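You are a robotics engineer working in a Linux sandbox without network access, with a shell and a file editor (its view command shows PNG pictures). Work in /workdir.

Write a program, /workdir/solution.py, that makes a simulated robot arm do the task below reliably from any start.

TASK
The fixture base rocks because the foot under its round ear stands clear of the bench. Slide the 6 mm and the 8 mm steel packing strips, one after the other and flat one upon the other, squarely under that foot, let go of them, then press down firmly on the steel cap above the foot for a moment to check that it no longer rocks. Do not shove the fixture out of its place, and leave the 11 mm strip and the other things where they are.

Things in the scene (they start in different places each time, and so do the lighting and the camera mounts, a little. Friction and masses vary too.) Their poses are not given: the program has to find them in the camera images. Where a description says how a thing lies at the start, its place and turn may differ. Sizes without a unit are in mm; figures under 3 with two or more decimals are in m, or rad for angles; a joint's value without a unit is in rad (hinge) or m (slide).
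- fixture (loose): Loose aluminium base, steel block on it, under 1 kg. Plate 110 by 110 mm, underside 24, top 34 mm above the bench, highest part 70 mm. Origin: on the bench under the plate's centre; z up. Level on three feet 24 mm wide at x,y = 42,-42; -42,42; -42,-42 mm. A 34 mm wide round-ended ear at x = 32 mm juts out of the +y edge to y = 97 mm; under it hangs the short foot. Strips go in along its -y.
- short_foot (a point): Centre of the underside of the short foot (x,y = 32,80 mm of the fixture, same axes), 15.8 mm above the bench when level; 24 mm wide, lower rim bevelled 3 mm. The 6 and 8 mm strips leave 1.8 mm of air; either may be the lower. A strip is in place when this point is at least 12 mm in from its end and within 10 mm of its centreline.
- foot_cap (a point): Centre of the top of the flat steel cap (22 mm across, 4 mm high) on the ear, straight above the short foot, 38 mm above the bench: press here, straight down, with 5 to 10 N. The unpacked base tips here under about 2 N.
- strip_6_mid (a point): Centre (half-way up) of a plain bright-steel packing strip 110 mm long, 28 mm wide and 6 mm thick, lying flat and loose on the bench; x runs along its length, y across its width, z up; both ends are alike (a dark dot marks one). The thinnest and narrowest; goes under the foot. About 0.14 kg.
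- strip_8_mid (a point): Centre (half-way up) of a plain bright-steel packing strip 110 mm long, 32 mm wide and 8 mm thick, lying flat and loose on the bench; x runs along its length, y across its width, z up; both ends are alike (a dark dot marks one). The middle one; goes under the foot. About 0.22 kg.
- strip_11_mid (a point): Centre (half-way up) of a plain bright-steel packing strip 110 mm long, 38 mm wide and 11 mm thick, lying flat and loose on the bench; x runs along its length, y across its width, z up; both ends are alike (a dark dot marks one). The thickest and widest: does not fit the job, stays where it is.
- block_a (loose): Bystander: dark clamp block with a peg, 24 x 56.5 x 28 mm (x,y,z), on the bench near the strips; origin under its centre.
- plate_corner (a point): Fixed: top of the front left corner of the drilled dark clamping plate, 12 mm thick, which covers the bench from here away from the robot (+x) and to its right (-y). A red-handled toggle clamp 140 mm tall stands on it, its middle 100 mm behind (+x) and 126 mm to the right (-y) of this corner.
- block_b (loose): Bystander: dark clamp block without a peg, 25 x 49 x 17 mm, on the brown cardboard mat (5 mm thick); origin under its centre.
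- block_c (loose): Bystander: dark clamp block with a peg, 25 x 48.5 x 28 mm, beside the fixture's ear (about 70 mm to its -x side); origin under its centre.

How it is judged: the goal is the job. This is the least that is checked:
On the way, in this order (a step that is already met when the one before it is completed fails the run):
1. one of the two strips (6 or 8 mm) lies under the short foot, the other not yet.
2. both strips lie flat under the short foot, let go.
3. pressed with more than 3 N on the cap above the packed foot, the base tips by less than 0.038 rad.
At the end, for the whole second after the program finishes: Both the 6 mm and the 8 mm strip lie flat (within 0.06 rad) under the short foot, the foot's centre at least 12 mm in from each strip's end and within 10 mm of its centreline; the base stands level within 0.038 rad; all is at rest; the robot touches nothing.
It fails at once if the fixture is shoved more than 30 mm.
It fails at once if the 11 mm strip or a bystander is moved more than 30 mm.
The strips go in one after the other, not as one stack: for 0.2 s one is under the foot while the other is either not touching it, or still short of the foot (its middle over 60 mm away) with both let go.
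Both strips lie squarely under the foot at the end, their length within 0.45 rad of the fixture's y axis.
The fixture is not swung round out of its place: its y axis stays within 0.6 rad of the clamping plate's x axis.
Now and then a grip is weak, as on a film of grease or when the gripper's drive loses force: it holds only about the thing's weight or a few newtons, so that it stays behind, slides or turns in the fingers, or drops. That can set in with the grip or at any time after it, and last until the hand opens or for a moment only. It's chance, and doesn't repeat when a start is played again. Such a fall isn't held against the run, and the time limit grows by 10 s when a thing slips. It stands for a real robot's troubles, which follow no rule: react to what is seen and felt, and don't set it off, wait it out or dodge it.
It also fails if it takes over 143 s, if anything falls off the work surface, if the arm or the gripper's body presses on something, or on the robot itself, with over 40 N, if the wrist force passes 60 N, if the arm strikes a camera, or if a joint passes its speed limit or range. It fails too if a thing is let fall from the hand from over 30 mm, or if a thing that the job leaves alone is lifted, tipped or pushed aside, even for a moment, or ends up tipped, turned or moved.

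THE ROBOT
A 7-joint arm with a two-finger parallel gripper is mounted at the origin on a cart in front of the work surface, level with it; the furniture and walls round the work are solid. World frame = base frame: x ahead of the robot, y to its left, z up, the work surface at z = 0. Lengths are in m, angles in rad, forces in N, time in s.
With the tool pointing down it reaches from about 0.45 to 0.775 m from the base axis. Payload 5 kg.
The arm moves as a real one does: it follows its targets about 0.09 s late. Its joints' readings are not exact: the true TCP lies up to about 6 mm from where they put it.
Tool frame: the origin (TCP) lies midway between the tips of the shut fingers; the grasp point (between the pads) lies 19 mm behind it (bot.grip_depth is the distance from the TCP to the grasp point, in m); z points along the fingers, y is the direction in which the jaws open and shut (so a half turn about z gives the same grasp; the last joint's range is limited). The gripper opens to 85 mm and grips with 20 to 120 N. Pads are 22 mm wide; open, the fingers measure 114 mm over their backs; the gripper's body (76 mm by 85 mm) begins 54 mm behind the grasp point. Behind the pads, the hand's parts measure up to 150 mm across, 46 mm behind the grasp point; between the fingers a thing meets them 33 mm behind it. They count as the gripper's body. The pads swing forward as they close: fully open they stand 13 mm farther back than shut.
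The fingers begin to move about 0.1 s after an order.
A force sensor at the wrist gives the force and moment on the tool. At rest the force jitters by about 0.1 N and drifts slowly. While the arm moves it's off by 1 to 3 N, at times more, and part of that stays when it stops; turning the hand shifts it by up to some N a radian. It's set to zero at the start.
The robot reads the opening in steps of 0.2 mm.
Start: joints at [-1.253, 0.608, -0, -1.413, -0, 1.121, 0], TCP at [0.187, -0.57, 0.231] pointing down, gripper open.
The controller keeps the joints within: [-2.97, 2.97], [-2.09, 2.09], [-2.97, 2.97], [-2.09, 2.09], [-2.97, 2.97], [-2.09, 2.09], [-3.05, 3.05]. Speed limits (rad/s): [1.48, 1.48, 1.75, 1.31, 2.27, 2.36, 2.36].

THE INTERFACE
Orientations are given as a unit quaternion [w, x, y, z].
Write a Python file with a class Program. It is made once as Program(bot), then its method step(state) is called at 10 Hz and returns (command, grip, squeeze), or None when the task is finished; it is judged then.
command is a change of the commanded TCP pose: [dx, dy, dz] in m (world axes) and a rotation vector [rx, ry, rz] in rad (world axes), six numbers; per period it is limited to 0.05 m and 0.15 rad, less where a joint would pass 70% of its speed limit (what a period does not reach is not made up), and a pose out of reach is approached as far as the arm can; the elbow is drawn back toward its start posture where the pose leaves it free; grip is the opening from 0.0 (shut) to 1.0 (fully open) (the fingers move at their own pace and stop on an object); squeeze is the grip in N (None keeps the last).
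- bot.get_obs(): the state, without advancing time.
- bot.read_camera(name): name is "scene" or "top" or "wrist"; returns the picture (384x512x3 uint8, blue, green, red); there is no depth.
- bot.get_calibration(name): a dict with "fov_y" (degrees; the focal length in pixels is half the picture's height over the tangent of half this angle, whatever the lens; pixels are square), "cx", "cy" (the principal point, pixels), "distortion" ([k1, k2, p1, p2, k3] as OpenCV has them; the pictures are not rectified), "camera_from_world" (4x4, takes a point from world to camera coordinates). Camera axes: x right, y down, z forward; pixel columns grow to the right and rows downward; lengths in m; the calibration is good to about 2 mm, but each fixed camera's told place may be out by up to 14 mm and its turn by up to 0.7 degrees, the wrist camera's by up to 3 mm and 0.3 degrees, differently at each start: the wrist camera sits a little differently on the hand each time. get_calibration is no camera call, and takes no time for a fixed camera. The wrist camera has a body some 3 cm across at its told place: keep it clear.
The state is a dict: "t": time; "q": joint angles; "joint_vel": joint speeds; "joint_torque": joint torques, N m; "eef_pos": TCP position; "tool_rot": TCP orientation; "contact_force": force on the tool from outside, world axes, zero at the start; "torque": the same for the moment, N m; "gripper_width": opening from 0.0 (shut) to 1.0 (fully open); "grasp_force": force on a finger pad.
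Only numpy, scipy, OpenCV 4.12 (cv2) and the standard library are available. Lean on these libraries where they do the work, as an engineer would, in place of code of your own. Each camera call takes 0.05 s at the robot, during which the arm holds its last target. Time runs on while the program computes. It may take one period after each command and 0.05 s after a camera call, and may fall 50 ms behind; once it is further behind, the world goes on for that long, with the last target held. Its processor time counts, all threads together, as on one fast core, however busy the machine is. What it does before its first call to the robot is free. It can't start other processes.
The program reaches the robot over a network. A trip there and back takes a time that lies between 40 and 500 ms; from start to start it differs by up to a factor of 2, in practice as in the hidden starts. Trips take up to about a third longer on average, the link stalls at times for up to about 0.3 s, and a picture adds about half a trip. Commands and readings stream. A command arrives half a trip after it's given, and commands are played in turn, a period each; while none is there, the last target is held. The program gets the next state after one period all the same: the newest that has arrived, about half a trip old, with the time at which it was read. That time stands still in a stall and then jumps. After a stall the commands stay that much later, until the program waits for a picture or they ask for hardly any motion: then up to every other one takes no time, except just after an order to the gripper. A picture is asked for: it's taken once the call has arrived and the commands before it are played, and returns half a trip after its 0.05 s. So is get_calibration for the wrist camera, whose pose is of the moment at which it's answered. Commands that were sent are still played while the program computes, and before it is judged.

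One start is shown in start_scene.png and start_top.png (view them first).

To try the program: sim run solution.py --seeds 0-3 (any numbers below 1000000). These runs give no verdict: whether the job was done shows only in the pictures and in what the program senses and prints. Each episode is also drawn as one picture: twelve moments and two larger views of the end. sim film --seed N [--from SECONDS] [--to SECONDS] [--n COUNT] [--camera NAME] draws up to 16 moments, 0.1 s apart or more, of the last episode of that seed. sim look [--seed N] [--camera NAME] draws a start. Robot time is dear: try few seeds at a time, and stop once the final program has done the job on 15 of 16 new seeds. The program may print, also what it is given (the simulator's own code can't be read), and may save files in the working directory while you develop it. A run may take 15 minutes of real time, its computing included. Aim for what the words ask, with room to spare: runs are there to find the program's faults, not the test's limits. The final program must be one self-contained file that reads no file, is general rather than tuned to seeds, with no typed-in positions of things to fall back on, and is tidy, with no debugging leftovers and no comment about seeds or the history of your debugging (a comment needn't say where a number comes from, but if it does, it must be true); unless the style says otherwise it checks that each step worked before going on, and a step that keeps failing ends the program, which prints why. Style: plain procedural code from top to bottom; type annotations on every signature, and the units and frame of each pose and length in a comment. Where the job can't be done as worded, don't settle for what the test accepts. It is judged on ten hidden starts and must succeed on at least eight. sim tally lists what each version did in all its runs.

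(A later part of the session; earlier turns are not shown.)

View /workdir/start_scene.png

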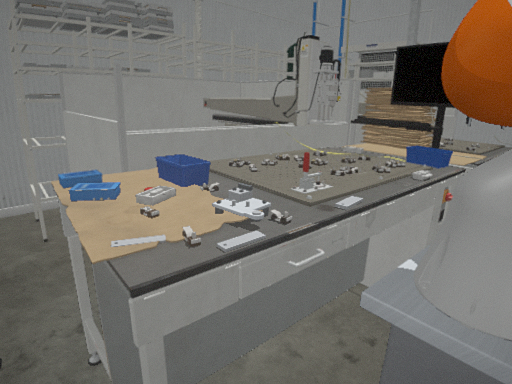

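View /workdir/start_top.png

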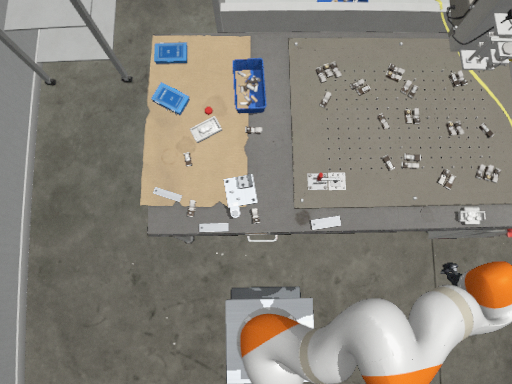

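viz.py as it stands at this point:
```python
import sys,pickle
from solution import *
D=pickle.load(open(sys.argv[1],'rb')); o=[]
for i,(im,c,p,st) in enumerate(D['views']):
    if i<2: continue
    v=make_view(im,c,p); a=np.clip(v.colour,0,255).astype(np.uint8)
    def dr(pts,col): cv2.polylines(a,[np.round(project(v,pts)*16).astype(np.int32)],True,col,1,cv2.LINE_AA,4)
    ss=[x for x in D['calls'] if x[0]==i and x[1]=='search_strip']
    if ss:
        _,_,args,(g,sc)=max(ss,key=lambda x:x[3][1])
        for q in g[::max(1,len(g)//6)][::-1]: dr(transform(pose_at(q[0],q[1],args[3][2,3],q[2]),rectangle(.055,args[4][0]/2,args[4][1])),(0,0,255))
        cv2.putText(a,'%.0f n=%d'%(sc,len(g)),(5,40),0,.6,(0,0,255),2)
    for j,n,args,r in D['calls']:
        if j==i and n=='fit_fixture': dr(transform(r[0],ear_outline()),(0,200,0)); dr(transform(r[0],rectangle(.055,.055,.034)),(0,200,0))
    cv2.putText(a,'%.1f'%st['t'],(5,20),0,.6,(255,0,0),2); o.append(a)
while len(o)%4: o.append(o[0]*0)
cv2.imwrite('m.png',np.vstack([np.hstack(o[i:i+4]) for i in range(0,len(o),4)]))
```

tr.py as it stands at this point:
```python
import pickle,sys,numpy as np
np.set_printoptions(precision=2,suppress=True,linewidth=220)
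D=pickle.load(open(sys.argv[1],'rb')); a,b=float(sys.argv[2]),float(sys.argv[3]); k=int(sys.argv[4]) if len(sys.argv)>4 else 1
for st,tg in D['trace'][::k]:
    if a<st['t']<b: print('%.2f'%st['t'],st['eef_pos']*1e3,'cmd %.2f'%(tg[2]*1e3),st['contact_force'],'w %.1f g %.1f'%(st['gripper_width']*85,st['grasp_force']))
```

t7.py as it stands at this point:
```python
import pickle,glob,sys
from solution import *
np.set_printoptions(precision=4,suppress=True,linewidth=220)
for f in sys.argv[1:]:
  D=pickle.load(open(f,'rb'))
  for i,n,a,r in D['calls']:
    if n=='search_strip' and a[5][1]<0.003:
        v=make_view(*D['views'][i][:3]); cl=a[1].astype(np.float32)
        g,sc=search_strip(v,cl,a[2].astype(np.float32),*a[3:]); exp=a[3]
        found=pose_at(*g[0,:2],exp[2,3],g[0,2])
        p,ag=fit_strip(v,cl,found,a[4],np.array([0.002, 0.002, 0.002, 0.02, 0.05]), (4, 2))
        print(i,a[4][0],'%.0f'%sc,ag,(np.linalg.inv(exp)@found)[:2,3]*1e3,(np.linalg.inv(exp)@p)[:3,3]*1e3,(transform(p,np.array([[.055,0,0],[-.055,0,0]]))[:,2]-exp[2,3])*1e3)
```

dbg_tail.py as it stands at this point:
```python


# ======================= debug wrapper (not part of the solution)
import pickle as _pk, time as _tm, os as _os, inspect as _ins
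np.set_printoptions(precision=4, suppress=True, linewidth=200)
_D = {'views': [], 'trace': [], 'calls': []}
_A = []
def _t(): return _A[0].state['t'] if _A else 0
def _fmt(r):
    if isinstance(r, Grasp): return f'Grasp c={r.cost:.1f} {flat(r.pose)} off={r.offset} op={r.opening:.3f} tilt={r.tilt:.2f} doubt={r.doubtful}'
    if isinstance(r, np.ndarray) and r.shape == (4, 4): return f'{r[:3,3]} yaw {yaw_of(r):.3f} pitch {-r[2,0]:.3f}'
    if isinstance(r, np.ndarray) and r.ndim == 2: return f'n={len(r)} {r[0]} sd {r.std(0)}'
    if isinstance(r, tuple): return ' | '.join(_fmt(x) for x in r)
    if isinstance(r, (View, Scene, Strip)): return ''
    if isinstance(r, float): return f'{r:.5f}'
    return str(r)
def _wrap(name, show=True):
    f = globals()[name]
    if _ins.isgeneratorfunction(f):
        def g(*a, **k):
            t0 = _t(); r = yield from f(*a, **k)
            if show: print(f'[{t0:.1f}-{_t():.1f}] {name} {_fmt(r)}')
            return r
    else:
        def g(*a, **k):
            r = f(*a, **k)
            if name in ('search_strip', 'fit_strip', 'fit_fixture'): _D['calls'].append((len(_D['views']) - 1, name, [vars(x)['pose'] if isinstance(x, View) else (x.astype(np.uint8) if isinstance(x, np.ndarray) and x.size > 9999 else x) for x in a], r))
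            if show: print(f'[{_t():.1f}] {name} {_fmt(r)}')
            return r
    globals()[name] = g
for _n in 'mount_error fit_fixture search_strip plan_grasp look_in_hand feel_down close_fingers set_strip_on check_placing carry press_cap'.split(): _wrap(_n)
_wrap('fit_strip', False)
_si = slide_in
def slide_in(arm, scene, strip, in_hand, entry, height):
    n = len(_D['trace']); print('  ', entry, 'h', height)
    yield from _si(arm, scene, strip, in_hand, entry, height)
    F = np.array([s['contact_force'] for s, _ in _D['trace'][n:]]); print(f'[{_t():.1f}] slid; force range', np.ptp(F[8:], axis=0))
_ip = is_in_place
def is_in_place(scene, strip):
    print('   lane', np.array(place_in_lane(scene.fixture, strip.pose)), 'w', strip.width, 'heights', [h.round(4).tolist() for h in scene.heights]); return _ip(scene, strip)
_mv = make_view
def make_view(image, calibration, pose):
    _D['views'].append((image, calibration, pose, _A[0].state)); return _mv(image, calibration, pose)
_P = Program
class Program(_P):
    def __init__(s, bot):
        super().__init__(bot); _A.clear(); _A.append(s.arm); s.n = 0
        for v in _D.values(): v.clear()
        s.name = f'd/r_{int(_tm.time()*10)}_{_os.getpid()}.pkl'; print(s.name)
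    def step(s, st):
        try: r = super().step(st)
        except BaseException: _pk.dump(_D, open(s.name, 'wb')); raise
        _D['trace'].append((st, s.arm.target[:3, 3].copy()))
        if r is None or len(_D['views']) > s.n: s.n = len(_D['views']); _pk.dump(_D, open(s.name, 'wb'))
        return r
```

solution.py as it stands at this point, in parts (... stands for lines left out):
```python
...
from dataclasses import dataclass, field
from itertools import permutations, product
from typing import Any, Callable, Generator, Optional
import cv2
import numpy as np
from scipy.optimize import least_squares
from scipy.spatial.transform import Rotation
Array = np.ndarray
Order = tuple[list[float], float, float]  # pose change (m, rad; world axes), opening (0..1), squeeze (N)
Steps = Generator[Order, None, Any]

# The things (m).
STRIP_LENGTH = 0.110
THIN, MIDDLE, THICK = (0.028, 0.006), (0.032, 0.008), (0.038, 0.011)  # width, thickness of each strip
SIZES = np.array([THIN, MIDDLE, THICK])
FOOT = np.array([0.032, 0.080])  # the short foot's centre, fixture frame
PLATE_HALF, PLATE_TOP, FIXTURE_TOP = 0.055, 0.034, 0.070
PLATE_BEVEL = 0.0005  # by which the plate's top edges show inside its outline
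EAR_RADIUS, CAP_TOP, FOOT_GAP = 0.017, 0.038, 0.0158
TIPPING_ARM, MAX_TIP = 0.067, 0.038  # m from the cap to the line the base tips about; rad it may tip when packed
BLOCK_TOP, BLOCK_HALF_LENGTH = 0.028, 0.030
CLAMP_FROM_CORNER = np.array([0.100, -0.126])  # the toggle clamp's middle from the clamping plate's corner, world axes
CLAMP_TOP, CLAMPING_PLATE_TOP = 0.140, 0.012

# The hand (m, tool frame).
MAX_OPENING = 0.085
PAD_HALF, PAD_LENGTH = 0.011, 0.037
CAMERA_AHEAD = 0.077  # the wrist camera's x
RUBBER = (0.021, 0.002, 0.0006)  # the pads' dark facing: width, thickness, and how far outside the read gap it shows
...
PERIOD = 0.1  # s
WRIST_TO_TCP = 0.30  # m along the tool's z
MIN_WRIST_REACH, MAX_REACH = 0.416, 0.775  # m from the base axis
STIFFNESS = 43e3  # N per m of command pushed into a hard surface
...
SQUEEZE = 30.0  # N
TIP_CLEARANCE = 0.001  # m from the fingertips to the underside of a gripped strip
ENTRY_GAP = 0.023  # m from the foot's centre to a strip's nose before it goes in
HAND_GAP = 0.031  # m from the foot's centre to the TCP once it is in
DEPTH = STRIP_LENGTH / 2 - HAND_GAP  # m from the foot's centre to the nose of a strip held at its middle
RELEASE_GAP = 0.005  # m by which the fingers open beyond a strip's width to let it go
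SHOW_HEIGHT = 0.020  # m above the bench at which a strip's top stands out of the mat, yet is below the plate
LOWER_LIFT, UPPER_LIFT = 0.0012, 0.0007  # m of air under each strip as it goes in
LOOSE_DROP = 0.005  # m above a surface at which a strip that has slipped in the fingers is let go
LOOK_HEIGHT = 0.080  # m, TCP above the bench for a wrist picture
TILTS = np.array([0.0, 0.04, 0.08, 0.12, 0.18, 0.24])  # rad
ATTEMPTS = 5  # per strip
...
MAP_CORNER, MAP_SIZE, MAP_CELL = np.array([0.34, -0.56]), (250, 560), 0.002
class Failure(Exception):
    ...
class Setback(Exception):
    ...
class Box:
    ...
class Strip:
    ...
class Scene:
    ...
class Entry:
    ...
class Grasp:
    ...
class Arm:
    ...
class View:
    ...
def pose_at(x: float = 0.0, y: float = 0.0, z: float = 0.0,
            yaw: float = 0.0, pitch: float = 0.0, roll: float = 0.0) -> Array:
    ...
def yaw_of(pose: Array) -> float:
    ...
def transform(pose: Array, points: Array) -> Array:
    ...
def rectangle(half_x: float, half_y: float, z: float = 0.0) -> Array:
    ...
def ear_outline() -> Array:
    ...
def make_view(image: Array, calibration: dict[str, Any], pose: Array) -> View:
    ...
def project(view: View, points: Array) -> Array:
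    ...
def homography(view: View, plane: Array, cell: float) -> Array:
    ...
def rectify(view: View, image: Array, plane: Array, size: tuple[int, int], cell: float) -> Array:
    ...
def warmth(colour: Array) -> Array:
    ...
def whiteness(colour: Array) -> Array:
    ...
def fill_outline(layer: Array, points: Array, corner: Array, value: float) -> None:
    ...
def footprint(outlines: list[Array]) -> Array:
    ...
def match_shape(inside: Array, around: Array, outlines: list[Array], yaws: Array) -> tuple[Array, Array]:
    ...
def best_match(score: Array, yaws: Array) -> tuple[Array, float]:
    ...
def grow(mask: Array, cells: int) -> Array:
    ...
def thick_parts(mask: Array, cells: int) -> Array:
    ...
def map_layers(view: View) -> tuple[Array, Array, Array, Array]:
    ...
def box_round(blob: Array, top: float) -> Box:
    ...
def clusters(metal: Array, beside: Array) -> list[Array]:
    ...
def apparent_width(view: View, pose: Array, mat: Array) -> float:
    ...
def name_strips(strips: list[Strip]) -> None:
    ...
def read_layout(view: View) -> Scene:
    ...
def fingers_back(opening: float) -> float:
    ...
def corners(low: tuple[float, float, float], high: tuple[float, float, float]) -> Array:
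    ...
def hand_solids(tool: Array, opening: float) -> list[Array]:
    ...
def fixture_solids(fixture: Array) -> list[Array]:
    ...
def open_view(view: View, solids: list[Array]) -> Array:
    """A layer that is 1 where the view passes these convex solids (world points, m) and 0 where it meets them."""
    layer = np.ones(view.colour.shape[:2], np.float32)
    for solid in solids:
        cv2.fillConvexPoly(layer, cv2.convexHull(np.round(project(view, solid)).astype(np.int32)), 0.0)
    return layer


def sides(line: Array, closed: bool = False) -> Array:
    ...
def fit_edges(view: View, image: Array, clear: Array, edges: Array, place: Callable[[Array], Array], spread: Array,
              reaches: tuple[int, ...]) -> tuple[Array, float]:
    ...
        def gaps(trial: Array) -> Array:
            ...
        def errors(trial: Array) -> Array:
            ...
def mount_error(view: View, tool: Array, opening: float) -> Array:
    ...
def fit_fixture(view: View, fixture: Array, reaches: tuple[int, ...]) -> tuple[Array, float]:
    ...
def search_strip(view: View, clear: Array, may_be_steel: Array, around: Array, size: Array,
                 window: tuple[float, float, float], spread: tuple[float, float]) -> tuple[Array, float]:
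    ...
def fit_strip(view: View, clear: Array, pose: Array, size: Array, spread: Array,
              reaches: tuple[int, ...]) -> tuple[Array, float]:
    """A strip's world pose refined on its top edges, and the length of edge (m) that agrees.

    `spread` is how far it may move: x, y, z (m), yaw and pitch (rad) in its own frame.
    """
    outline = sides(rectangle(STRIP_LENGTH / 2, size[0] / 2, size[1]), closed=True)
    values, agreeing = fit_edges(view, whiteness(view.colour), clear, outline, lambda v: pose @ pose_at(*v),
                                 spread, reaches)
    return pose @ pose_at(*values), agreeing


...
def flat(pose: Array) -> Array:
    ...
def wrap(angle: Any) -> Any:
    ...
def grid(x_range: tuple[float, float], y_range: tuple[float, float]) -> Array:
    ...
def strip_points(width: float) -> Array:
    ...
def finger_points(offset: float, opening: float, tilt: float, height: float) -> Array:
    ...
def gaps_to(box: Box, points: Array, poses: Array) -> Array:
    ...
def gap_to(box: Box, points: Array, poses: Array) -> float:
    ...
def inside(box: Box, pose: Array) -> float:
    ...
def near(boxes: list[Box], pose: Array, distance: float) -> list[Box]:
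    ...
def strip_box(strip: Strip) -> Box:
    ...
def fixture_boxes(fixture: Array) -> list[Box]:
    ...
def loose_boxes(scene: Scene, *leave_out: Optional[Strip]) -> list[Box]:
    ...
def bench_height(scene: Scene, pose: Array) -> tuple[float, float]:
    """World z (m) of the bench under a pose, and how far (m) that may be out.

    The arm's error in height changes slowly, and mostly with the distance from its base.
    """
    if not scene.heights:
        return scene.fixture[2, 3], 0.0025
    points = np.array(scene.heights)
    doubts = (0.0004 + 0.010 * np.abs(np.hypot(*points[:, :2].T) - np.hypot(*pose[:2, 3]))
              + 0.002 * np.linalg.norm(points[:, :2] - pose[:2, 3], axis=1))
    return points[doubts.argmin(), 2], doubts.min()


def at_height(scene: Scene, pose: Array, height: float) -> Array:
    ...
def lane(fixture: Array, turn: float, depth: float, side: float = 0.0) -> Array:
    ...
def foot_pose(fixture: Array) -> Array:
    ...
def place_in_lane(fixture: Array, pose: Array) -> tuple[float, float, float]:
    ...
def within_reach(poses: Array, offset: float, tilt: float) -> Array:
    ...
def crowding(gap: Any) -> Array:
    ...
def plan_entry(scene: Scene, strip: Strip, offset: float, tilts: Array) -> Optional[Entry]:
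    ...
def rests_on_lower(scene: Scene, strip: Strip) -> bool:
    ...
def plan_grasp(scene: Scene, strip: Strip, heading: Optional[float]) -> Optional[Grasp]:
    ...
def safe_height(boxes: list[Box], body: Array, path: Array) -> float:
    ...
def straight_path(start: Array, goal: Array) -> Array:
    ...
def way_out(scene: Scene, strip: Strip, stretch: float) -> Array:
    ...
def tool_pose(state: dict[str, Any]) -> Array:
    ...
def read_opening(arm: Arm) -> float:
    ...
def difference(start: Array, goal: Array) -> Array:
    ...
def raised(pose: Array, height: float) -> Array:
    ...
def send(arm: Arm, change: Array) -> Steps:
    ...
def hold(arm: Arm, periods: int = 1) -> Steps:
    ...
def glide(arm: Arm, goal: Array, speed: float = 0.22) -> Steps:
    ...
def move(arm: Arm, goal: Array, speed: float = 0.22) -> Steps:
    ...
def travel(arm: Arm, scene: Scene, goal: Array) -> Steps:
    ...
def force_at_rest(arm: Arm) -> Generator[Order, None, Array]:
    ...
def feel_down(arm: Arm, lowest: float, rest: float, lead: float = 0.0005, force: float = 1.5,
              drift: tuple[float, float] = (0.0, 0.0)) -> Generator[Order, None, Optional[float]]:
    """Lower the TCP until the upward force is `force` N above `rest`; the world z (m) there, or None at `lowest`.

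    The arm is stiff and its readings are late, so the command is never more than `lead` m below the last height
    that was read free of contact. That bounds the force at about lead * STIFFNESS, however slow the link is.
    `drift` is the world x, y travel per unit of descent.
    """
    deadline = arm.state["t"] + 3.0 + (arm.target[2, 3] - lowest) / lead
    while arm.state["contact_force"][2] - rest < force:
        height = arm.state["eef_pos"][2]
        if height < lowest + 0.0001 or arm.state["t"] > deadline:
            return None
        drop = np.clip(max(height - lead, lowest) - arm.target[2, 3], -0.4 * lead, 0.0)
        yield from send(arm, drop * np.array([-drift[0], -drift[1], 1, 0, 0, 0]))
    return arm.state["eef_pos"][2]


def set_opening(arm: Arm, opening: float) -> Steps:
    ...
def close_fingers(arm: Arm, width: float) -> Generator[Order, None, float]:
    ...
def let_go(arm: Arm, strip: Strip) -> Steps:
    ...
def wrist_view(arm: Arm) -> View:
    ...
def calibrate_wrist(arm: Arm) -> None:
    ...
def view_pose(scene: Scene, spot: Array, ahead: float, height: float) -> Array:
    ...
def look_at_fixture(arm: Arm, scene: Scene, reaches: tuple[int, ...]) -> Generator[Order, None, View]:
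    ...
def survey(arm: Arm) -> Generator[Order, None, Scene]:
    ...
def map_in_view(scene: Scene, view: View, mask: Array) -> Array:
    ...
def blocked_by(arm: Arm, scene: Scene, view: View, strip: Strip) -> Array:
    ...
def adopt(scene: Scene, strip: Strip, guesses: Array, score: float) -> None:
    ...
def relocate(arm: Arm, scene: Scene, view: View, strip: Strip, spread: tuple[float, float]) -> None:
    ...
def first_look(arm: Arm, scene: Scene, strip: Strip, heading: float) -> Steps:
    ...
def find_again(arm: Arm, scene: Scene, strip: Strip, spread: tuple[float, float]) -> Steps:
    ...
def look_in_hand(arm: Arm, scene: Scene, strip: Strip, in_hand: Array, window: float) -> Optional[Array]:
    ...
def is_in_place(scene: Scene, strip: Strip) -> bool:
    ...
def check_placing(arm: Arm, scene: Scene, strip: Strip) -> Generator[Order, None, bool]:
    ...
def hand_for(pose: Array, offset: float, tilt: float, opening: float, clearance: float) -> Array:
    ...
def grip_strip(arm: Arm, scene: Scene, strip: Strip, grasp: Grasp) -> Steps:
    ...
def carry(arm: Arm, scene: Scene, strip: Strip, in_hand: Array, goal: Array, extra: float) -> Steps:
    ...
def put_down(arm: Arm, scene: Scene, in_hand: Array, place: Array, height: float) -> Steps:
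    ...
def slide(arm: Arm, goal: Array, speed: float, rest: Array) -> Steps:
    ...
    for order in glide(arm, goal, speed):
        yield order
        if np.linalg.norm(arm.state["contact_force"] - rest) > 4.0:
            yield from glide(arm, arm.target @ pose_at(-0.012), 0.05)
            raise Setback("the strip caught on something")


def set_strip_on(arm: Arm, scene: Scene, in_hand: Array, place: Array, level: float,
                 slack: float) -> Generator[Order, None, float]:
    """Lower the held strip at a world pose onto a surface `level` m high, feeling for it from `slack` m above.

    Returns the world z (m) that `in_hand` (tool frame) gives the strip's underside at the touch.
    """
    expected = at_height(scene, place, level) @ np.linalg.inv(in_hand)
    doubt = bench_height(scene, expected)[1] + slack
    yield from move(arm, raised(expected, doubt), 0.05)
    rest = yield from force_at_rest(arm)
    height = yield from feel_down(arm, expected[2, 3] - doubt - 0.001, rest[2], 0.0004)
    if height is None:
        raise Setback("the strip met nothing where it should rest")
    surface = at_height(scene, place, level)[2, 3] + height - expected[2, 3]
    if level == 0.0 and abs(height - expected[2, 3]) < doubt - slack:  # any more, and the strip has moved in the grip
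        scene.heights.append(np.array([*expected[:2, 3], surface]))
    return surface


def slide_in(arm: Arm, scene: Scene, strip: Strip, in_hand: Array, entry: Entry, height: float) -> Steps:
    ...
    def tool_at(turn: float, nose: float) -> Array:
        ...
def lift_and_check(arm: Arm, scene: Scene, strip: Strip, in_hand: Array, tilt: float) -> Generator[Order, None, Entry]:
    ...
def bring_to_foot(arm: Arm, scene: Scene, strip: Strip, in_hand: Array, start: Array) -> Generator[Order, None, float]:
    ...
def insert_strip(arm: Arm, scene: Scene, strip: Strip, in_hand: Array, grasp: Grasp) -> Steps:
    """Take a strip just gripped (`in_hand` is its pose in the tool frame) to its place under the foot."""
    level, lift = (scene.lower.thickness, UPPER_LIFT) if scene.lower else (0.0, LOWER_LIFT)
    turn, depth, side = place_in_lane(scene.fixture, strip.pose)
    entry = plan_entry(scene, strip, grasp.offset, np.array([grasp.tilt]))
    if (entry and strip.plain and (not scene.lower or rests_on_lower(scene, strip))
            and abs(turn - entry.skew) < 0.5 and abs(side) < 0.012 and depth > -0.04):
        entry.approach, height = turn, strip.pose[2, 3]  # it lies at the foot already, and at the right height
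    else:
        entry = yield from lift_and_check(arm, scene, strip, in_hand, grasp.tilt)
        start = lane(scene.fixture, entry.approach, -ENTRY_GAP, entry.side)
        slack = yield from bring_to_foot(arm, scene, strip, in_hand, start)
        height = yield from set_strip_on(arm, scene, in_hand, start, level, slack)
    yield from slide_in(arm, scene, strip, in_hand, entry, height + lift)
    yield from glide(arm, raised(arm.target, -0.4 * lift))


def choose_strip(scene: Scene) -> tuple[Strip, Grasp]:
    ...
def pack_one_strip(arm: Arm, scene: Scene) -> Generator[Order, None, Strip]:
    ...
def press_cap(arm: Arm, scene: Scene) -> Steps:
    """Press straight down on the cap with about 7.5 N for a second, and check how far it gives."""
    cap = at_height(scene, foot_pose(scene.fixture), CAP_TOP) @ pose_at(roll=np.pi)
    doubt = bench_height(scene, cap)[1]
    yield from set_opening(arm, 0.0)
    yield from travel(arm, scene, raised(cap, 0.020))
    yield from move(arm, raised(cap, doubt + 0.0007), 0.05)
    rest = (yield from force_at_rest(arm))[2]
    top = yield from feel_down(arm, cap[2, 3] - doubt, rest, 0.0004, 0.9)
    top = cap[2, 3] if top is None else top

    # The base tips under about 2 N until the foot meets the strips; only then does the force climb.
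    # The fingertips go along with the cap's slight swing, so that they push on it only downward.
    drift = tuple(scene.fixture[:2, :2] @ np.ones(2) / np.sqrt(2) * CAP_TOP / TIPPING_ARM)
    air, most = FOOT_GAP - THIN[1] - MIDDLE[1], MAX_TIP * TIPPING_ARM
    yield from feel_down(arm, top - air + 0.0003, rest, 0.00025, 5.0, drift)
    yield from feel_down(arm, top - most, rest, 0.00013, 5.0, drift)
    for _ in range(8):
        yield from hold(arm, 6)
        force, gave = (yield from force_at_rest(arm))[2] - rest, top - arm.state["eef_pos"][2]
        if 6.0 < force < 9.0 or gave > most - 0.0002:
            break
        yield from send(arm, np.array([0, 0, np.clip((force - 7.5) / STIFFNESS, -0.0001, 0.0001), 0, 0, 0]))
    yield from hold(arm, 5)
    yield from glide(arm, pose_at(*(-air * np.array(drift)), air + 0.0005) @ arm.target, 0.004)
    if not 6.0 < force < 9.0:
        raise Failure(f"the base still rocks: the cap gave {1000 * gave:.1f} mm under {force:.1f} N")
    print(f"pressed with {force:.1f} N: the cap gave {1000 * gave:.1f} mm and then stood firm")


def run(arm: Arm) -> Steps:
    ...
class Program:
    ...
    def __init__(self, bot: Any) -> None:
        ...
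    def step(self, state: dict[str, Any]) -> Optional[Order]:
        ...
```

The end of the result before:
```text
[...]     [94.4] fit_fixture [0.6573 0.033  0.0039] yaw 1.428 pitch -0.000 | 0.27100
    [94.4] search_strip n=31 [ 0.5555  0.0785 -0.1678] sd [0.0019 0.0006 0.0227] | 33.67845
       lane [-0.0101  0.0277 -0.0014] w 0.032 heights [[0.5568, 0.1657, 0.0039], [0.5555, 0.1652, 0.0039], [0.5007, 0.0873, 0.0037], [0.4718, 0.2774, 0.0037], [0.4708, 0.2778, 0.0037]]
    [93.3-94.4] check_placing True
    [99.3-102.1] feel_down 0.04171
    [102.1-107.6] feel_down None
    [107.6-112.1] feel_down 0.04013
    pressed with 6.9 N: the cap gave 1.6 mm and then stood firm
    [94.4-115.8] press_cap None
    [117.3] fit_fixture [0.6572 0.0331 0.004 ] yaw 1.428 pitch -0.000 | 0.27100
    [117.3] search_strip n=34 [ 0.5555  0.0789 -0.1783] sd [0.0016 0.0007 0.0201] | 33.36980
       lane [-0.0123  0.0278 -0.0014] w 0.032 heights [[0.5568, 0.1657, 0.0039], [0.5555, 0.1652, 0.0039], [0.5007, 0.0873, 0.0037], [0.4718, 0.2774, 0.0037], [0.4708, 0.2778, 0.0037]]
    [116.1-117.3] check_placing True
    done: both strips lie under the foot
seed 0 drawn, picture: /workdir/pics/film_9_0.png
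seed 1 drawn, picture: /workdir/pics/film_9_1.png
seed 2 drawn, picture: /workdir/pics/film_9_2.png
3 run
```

```bash
cd /workdir; python3 viz.py d/r_17992192720_3239.pkl; python3 -c "
import cv2; a=cv2.imread('m.png')[:768]; cv2.imwrite('m0.png',a)"; python3 viz.py d/r_17992192720_3240.pkl;python3 -c "
import cv2; a=cv2.imread('m.png')[:1152]; cv2.imwrite('m1.png',a)"; python3 tr.py d/r_17992192720_3240.pkl 54 66 5;  python3 tr.py d/r_17992192718_3242.pkl 20.5 22.5; python3 tr.py d/r_17992192718_3242.pkl 101 116 4
```

View /workdir/m0.png

View /workdir/m1.png

```text
54.56 [388.91 141.88  21.48] cmd 12.99 [ 0.14  0.17 -2.23] w 30.8 g 29.9
55.06 [388.9  141.87  14.06] cmd 12.99 [-0.17  0.43 -3.21] w 30.8 g 29.9
55.55 [388.92 141.88  12.96] cmd 12.56 [ 0.35  0.56 -2.05] w 30.8 g 29.9
56.06 [388.91 141.9   12.55] cmd 12.15 [ 0.13  0.62 -2.21] w 30.8 g 29.9
56.52 [388.91 141.88  12.18] cmd 11.78 [-0.08  0.58 -2.65] w 30.8 g 29.9
57.05 [388.92 141.87  11.79] cmd 11.39 [ 0.25  0.18 -2.52] w 30.8 g 29.9
57.52 [388.91 141.88  11.46] cmd 11.06 [ 0.15  0.83 -2.53] w 30.8 g 29.9
58.04 [388.91 141.88  11.06] cmd 10.66 [ 0.09  1.   -2.04] w 30.8 g 29.9
58.56 [388.91 141.88  10.65] cmd 10.25 [ 0.06  0.63 -2.02] w 30.8 g 29.9
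59.04 [388.91 141.88  10.24] cmd 9.84 [ 0.21  0.46 -2.32] w 30.8 g 29.9
59.55 [388.91 141.88   9.84] cmd 9.44 [ 0.32  0.38 -2.29] w 30.8 g 29.9
59.96 [388.91 141.88   9.51] cmd 9.11 [ 0.63 -0.05 -2.39] w 30.8 g 29.9
60.54 [388.92 141.86   9.13] cmd 8.73 [ 0.16  0.41 -2.46] w 30.8 g 29.9
61.06 [388.92 141.88   8.72] cmd 8.32 [-0.02 -0.08 -2.35] w 30.8 g 29.9
61.56 [388.91 141.88   8.32] cmd 7.92 [ 0.36  0.18 -2.45] w 30.8 g 29.9
62.02 [388.91 141.88   7.99] cmd 7.59 [ 0.22  0.04 -2.1 ] w 30.8 g 29.9
62.54 [388.91 141.88   7.55] cmd 7.15 [ 0.3   0.09 -2.28] w 30.8 g 29.9
63.06 [388.91 141.88   7.11] cmd 6.71 [ 0.25  0.12 -2.63] w 30.8 g 29.9
63.52 [388.92 141.86   6.73] cmd 6.33 [ 0.36 -0.13 -2.41] w 30.8 g 29.9
64.06 [388.91 141.88   6.34] cmd 5.94 [ 0.38  0.21 -2.45] w 30.8 g 29.9
64.55 [388.91 141.88   5.95] cmd 5.55 [ 0.4  -0.03 -2.18] w 30.8 g 29.9
64.97 [388.91 141.88   5.62] cmd 5.22 [ 0.53  0.33 -1.98] w 30.8 g 29.9
65.56 [388.91 141.88   5.2 ] cmd 5.04 [ 0.74  0.25 -2.32] w 30.8 g 29.9
20.61 [556.84 165.72   4.44] cmd 4.44 [ 0.08 -0.09 -0.34] w 44.1 g 0.0
20.71 [556.84 165.72   4.44] cmd 4.44 [ 0.04 -0.09 -0.48] w 37.1 g 0.0
20.80 [556.87 165.73   4.45] cmd 4.44 [-0.31 -0.35 -0.2 ] w 30.2 g 0.0
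20.90 [556.95 165.74   4.6 ] cmd 4.44 [-1.1  -0.8   4.94] w 26.7 g 29.2
20.99 [556.94 165.74   4.59] cmd 4.44 [-0.94 -0.53  5.01] w 26.7 g 29.3
21.09 [556.94 165.74   4.54] cmd 6.49 [-0.14  0.07  2.21] w 26.7 g 30.2
21.19 [556.9  165.73   4.48] cmd 11.44 [ 0.24 -0.09  0.48] w 27.3 g 10.9
21.29 [556.9  165.73   4.48] cmd 16.39 [ 0.29 -0.11  0.4 ] w 27.5 g 10.3
21.33 [556.9  165.73   4.48] cmd 18.44 [ 0.1  -0.06  0.73] w 27.5 g 10.2
21.37 [556.9  165.73   4.48] cmd 18.44 [-0.02 -0.15  0.25] w 27.5 g 10.1
21.47 [556.9  165.73   4.48] cmd 18.44 [ 0.08 -0.06  0.37] w 27.5 g 10.1
21.64 [556.9  165.73   4.48] cmd 18.44 [0.59 0.   0.06] w 27.5 g 10.1
21.77 [556.77 165.7    6.06] cmd 18.44 [ 0.1  -0.36 -1.63] w 27.5 g 8.6
21.87 [556.77 165.7   10.12] cmd 18.44 [ 0.39 -0.92 -0.1 ] w 24.7 g 0.0
21.98 [556.89 165.73  15.58] cmd 18.44 [ 0.28 -0.62  0.44] w 6.1 g 0.0
22.09 [556.92 165.74  18.1 ] cmd 18.44 [ 0.51 -0.62  0.28] w 0.0 g 0.0
22.19 [556.88 165.73  18.44] cmd 18.44 [-0.09  0.   -0.18] w 0.0 g 0.0
22.26 [556.86 165.72  18.45] cmd 18.44 [ 0.06 -0.13 -0.01] w 0.0 g 0.0
22.36 [556.84 165.72  18.44] cmd 18.44 [ 0.02 -0.1  -0.03] w 0.0 g 0.0
22.44 [556.84 165.72  18.44] cmd 18.44 [ 0.1  -0.43 -0.15] w 0.0 g 0.0
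101.28 [582.67  76.06  42.12] cmd 41.80 [-0.32  0.23  0.1 ] w 0.0 g 0.0
101.66 [582.67  76.06  42.03] cmd 41.63 [-0.01  0.05 -0.12] w 0.0 g 0.0
102.06 [582.67  76.07  41.71] cmd 41.36 [-0.76 -0.16  2.24] w 0.0 g 1.1
102.40 [582.66  76.08  41.65] cmd 41.36 [-1.01  0.26  2.58] w 0.0 g 1.3
102.85 [582.61  76.15  41.43] cmd 41.18 [-1.82  0.7   3.7 ] w 0.0 g 1.8
103.28 [582.6   76.19  41.38] cmd 41.13 [-1.84  0.94  3.61] w 0.0 g 1.8
103.66 [582.55  76.27  41.26] cmd 41.01 [-2.06  1.21  3.91] w -0.0 g 2.0
104.06 [582.51  76.33  41.13] cmd 40.88 [-1.59  1.45  3.73] w -0.0 g 2.0
104.43 [582.5   76.35  41.09] cmd 40.84 [-1.62  1.16  4.08] w -0.0 g 2.0
104.81 [582.46  76.41  40.95] cmd 40.70 [-1.6   1.42  3.87] w -0.0 g 2.0
105.28 [582.44  76.43  40.89] cmd 40.64 [-1.62  1.28  3.98] w -0.0 g 2.0
105.67 [582.4   76.49  40.76] cmd 40.51 [-1.37  1.29  4.26] w -0.0 g 2.0
106.03 [582.37  76.53  40.67] cmd 40.42 [-1.54  1.2   4.16] w -0.0 g 2.0
106.40 [582.35  76.56  40.6 ] cmd 40.35 [-1.55  1.4   4.31] w -0.0 g 2.0
106.83 [582.31  76.61  40.48] cmd 40.23 [-1.76  1.38  4.08] w -0.0 g 2.0
107.22 [582.3   76.63  40.42] cmd 40.21 [-1.61  1.29  4.03] w -0.0 g 2.0
107.61 [582.26  76.68  40.31] cmd 40.18 [-1.35  1.36  4.06] w -0.0 g 1.9
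108.05 [582.26  76.68  40.3 ] cmd 40.17 [-1.26  1.43  3.89] w -0.0 g 1.9
108.47 [582.24  76.7   40.26] cmd 40.13 [-1.67  1.28  3.76] w -0.0 g 1.9
108.88 [582.24  76.71  40.24] cmd 40.11 [-1.33  1.55  3.91] w -0.0 g 1.9
109.25 [582.23  76.72  40.22] cmd 40.09 [-1.73  1.47  4.02] w -0.0 g 1.9
109.60 [582.22  76.73  40.2 ] cmd 40.07 [-1.23  1.06  4.1 ] w -0.0 g 1.9
110.07 [582.22  76.74  40.18] cmd 40.05 [-1.74  1.04  4.25] w -0.0 g 2.0
110.39 [582.22  76.74  40.16] cmd 40.03 [-1.78  1.09  4.04] w -0.0 g 2.2
110.79 [582.21  76.75  40.15] cmd 40.02 [-1.69  1.04  4.34] w -0.0 g 2.3
111.28 [582.21  76.75  40.14] cmd 40.01 [-1.6   1.04  4.86] w -0.0 g 2.4
111.67 [582.21  76.75  40.13] cmd 40.00 [-1.83  1.13  5.13] w -0.0 g 2.5
112.07 [582.21  76.76  40.13] cmd 40.00 [-1.55  0.82  5.26] w -0.0 g 2.5
112.42 [582.21  76.76  40.12] cmd 40.00 [-1.78  0.84  5.16] w -0.0 g 2.6
112.84 [582.21  76.76  40.12] cmd 39.94 [-1.55  1.    5.14] w -0.0 g 2.6
113.20 [582.21  76.76  40.12] cmd 39.94 [-1.86  1.06  5.12] w -0.0 g 2.6
113.67 [582.21  76.76  40.09] cmd 39.94 [-1.85  0.88  6.28] w -0.0 g 3.2
114.05 [582.21  76.76  40.09] cmd 39.90 [-2.    1.16  6.14] w -0.0 g 3.2
114.46 [582.21  76.77  40.07] cmd 39.90 [-2.17  1.13  6.89] w -0.0 g 3.6
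114.88 [582.21  76.76  40.07] cmd 39.90 [-2.07  1.03  6.73] w -0.0 g 3.6
115.13 [582.21  76.77  40.07] cmd 40.33 [-2.47  1.23  6.84] w -0.0 g 3.6
115.61 [582.21  76.76  40.07] cmd 42.09 [-2.5   0.89  6.77] w -0.0 g 3.6
```

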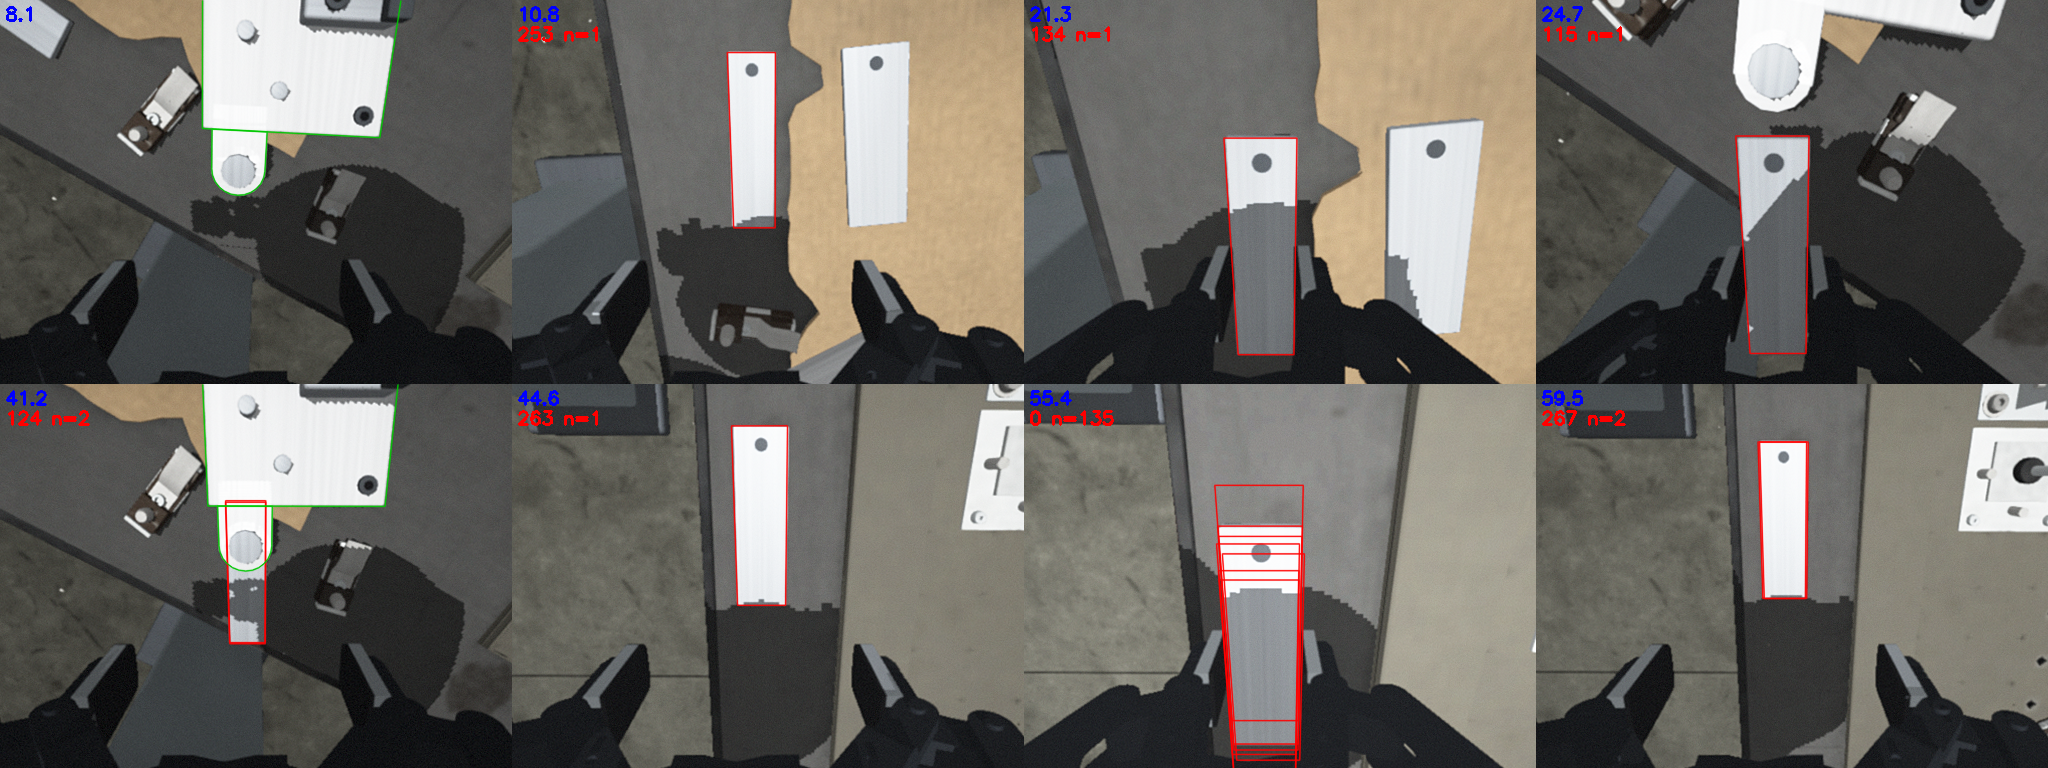

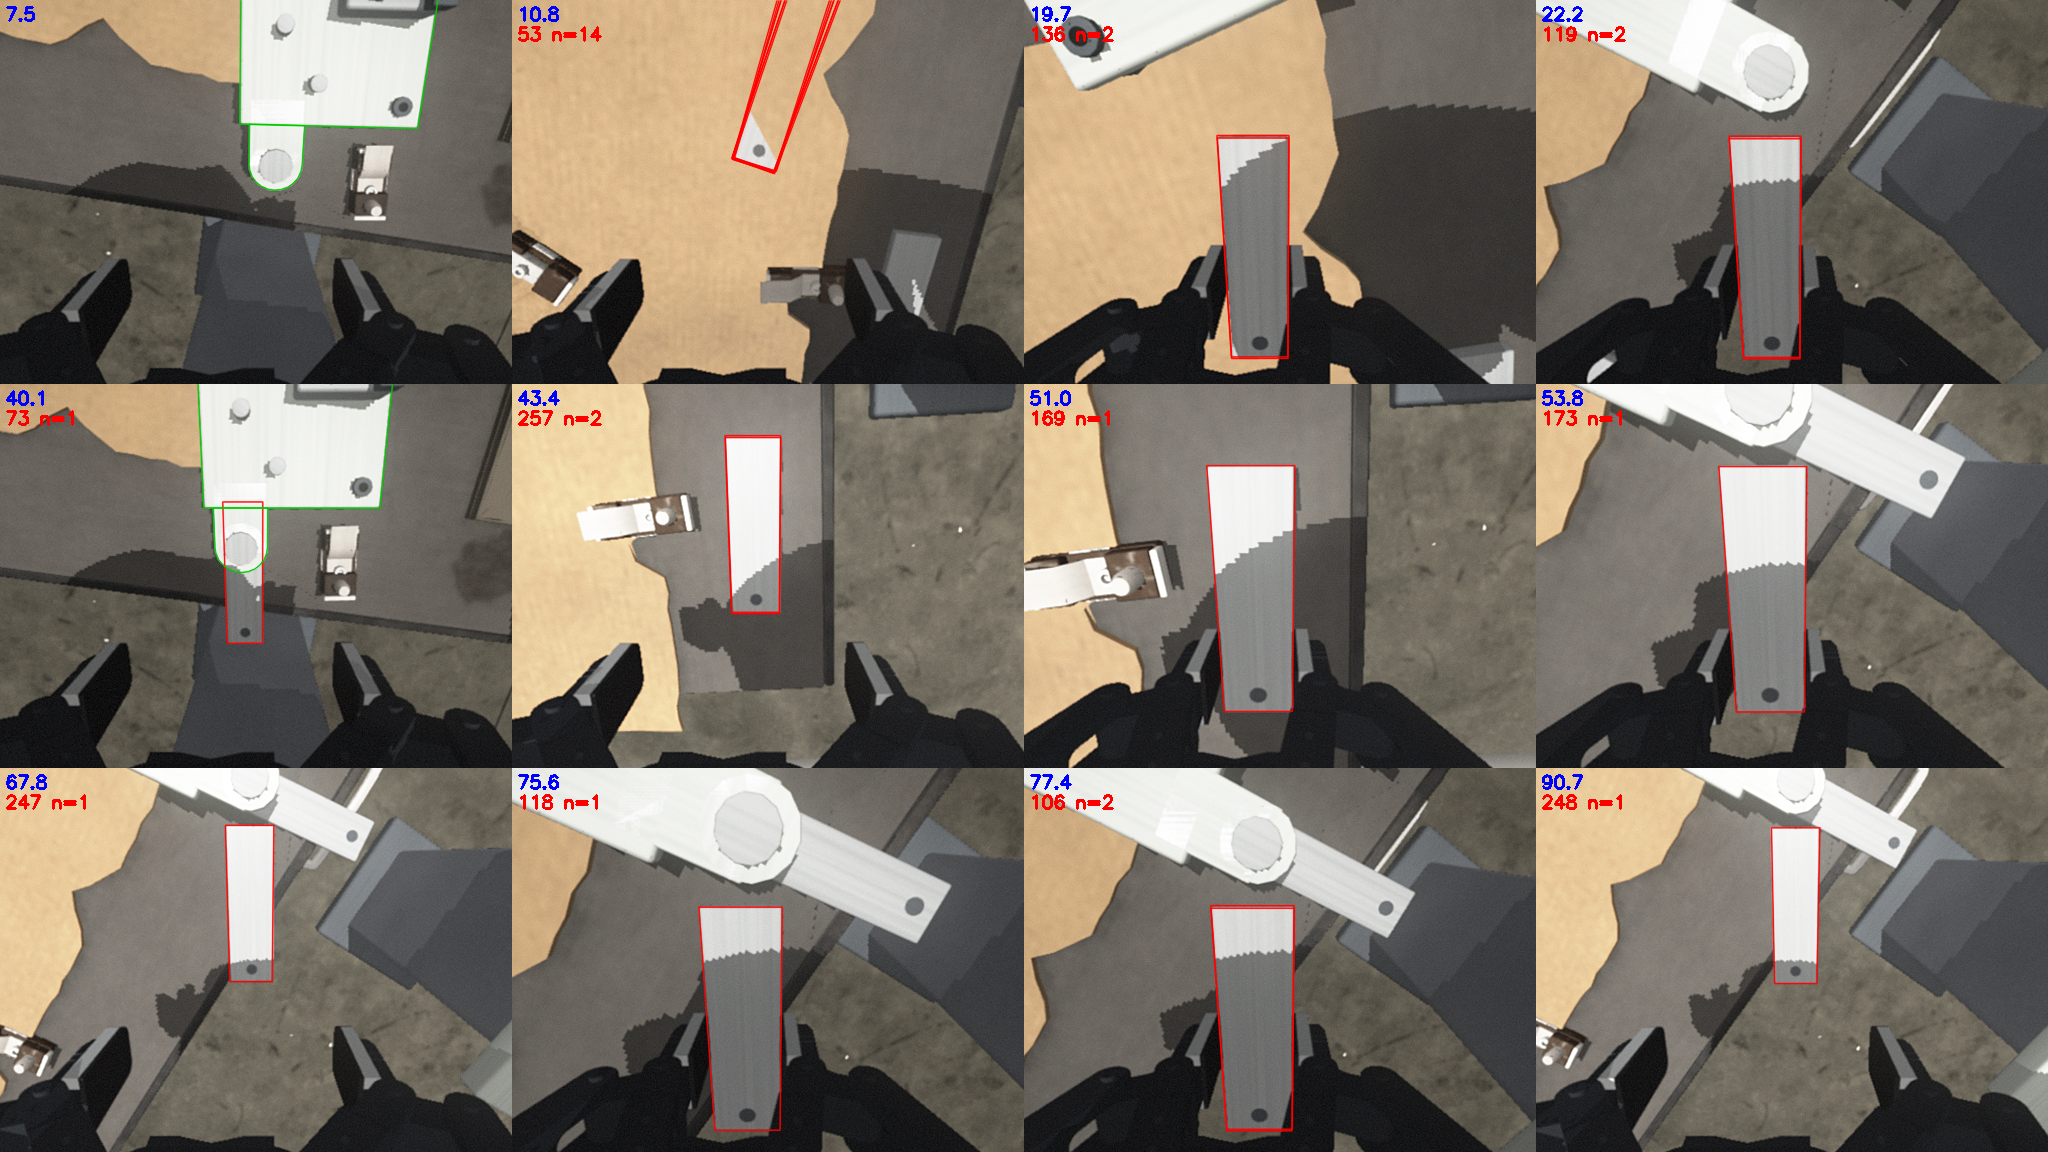

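```bash
cd /workdir; python3 - <<'E'
exec(open('ed.py').read())
rep('''    for solid in solids:
        cv2.fill''','''    for solid in solids:
        if ((solid - view.pose[:3, 3]) @ view.pose[:3, 2]).min() > 0.02:  # else it is far out to the side
            cv2.fill''')
rep("sides(rectangle(STRIP_LENGTH / 2, size[0] / 2, size[1]), closed=True)","sides(rectangle(STRIP_LENGTH / 2 - STRIP_BEVEL, size[0] / 2 - STRIP_BEVEL, size[1]), closed=True)")
rep("PLATE_BEVEL = 0.0005  # by which the plate's top edges show inside its outline","PLATE_BEVEL, STRIP_BEVEL = 0.0005, 0.00015  # by which their top edges show inside their outlines")
rep("return scene.fixture[2, 3], 0.0025","return scene.fixture[2, 3], 0.002")
cut("def set_strip_on(","def slide_in(",'''def feel_entry_height(arm: Arm, scene: Scene, strip: Strip, in_hand: Array, start: Array,
                      slack: float) -> Generator[Order, None, float]:
    """Touch the held strip down at the world pose `start`, feeling for it from `slack` m higher than need be.

    Returns the world z (m) of its underside, by `in_hand` (tool frame), at which it would rest under the foot.
    """
    level = scene.lower.thickness if scene.lower else 0.0
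    overlap = -gap_to(strip_box(scene.lower), strip_points(strip.width), flat(start)) if scene.lower else -1.0
    bench, doubt = bench_height(scene, start)
    on_bench = at_height(scene, start, 0.0) @ np.linalg.inv(in_hand)
    highest, lowest = level * (overlap > -0.002), level * (overlap > 0.004)  # from the side it misses the lower strip
    yield from move(arm, raised(on_bench, highest + doubt + slack), 0.05)
    rest = yield from force_at_rest(arm)
    height = yield from feel_down(arm, on_bench[2, 3] + lowest - doubt - 0.002, rest[2], 0.00045)
    if height is None:
        raise Setback("the strip met nothing where it should rest")
    above = height - on_bench[2, 3]
    if highest > 0 and (lowest > 0 or above > level / 2):
        return bench + above
    if abs(above) < doubt:  # any more, and the strip has moved in the fingers
        scene.heights.append(np.array([*start[:2, 3], bench + above]))
    return bench + above + level


''')
rep("set_strip_on(arm, scene, in_hand, start, level, slack)","feel_entry_height(arm, scene, strip, in_hand, start, slack)")
rep("    level, lift = (scene.lower.thickness, UPPER_LIFT) if scene.lower else (0.0, LOWER_LIFT)\n","    lift = UPPER_LIFT if scene.lower else LOWER_LIFT\n")
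rep("if height < lowest + 0.0001 or","if height < lowest + 0.00015 or")
cut("    cap = at_height(scene, foot_pose","    for _ in range(8)",'''    cap = at_height(scene, foot_pose(scene.fixture), CAP_TOP) @ pose_at(roll=np.pi)
    doubt = bench_height(scene, cap)[1]
    arm.opening = 0.0
    yield from travel(arm, scene, raised(cap, 0.020))
    yield from move(arm, raised(cap, doubt + 0.0003), 0.05)
    if read_opening(arm) > 0.002:
        raise Failure("the fingers do not shut")

    # The base tips under a few N until the rim of its foot meets the strips; only then does the force climb.
    # The fingertips go along with the cap's slight swing, so as not to drag on it.
    drift = tuple(scene.fixture[:2, :2] @ np.ones(2) / np.sqrt(2) * CAP_TOP / TIPPING_ARM)
    air, most = (FOOT_GAP - THIN[1] - MIDDLE[1]) * TIPPING_ARM / (TIPPING_ARM + FOOT_RADIUS), MAX_TIP * TIPPING_ARM
    rest = (yield from force_at_rest(arm))[2]
    top = yield from feel_down(arm, cap[2, 3] - doubt - 0.0003, rest, 0.0004, 1.0, drift)
    if top is None:
        raise Failure("the fingertips do not meet the cap")
    yield from feel_down(arm, top - air, rest, 0.0004, 6.5, drift)
''')
rep("for _ in range(8):\n        yield from hold(arm, 6)","for _ in range(12):\n        yield from hold(arm, 6)")
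rep("EAR_RADIUS, CAP_TOP, FOOT_GAP = 0.017, 0.038, 0.0158","EAR_RADIUS, CAP_TOP, FOOT_GAP, FOOT_RADIUS = 0.017, 0.038, 0.0158, 0.009  # the last: of the foot's flat underside")
done()
E
sed -i 's/set_strip_on/feel_entry_height/' dbg_tail.py
cat > t7.py <<'E'
import pickle,glob,sys
import solution
from solution import *
np.set_printoptions(precision=2,suppress=True,linewidth=220)
for b in (0,.0001,.0002,.0003):
 solution.STRIP_BEVEL=b; R=[]
 for f in sys.argv[1:]:
  D=pickle.load(open(f,'rb'))
  for i,n,a,r in D['calls']:
    if n=='fit_strip' and r[1]>.06:
        v=make_view(*D['views'][i][:3]); p,ag=fit_strip(v,a[1].astype(np.float32),*a[2:]); c=np.linalg.inv(a[2])@p; R.append([c[2,3]*1e3,-c[2,0]*1e3,ag*1e3])
 R=np.array(R); print(b,len(R),R.mean(0),R.std(0),R.min(0),R.max(0))
E
python3 t7.py $(ls -t d/r_* | head -3)
```

```text
0 18 [ -1.1   13.41 168.67] [ 0.36  5.75 16.97] [ -2.02   1.18 133.  ] [ -0.31  23.84 200.  ]
0.0001 18 [ -0.4    8.63 165.83] [ 0.35  5.78 16.49] [ -1.23  -4.41 131.  ] [  0.36  21.65 196.  ]
0.0002 18 [  0.33   4.4  165.72] [ 0.3   7.33 17.1 ] [ -0.04 -10.56 128.  ] [  1.04  20.45 197.  ]
0.0003 18 [  1.04  -0.43 166.22] [ 0.32  8.7  16.81] [  0.58 -16.82 129.  ] [  1.72  18.7  197.  ]
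```

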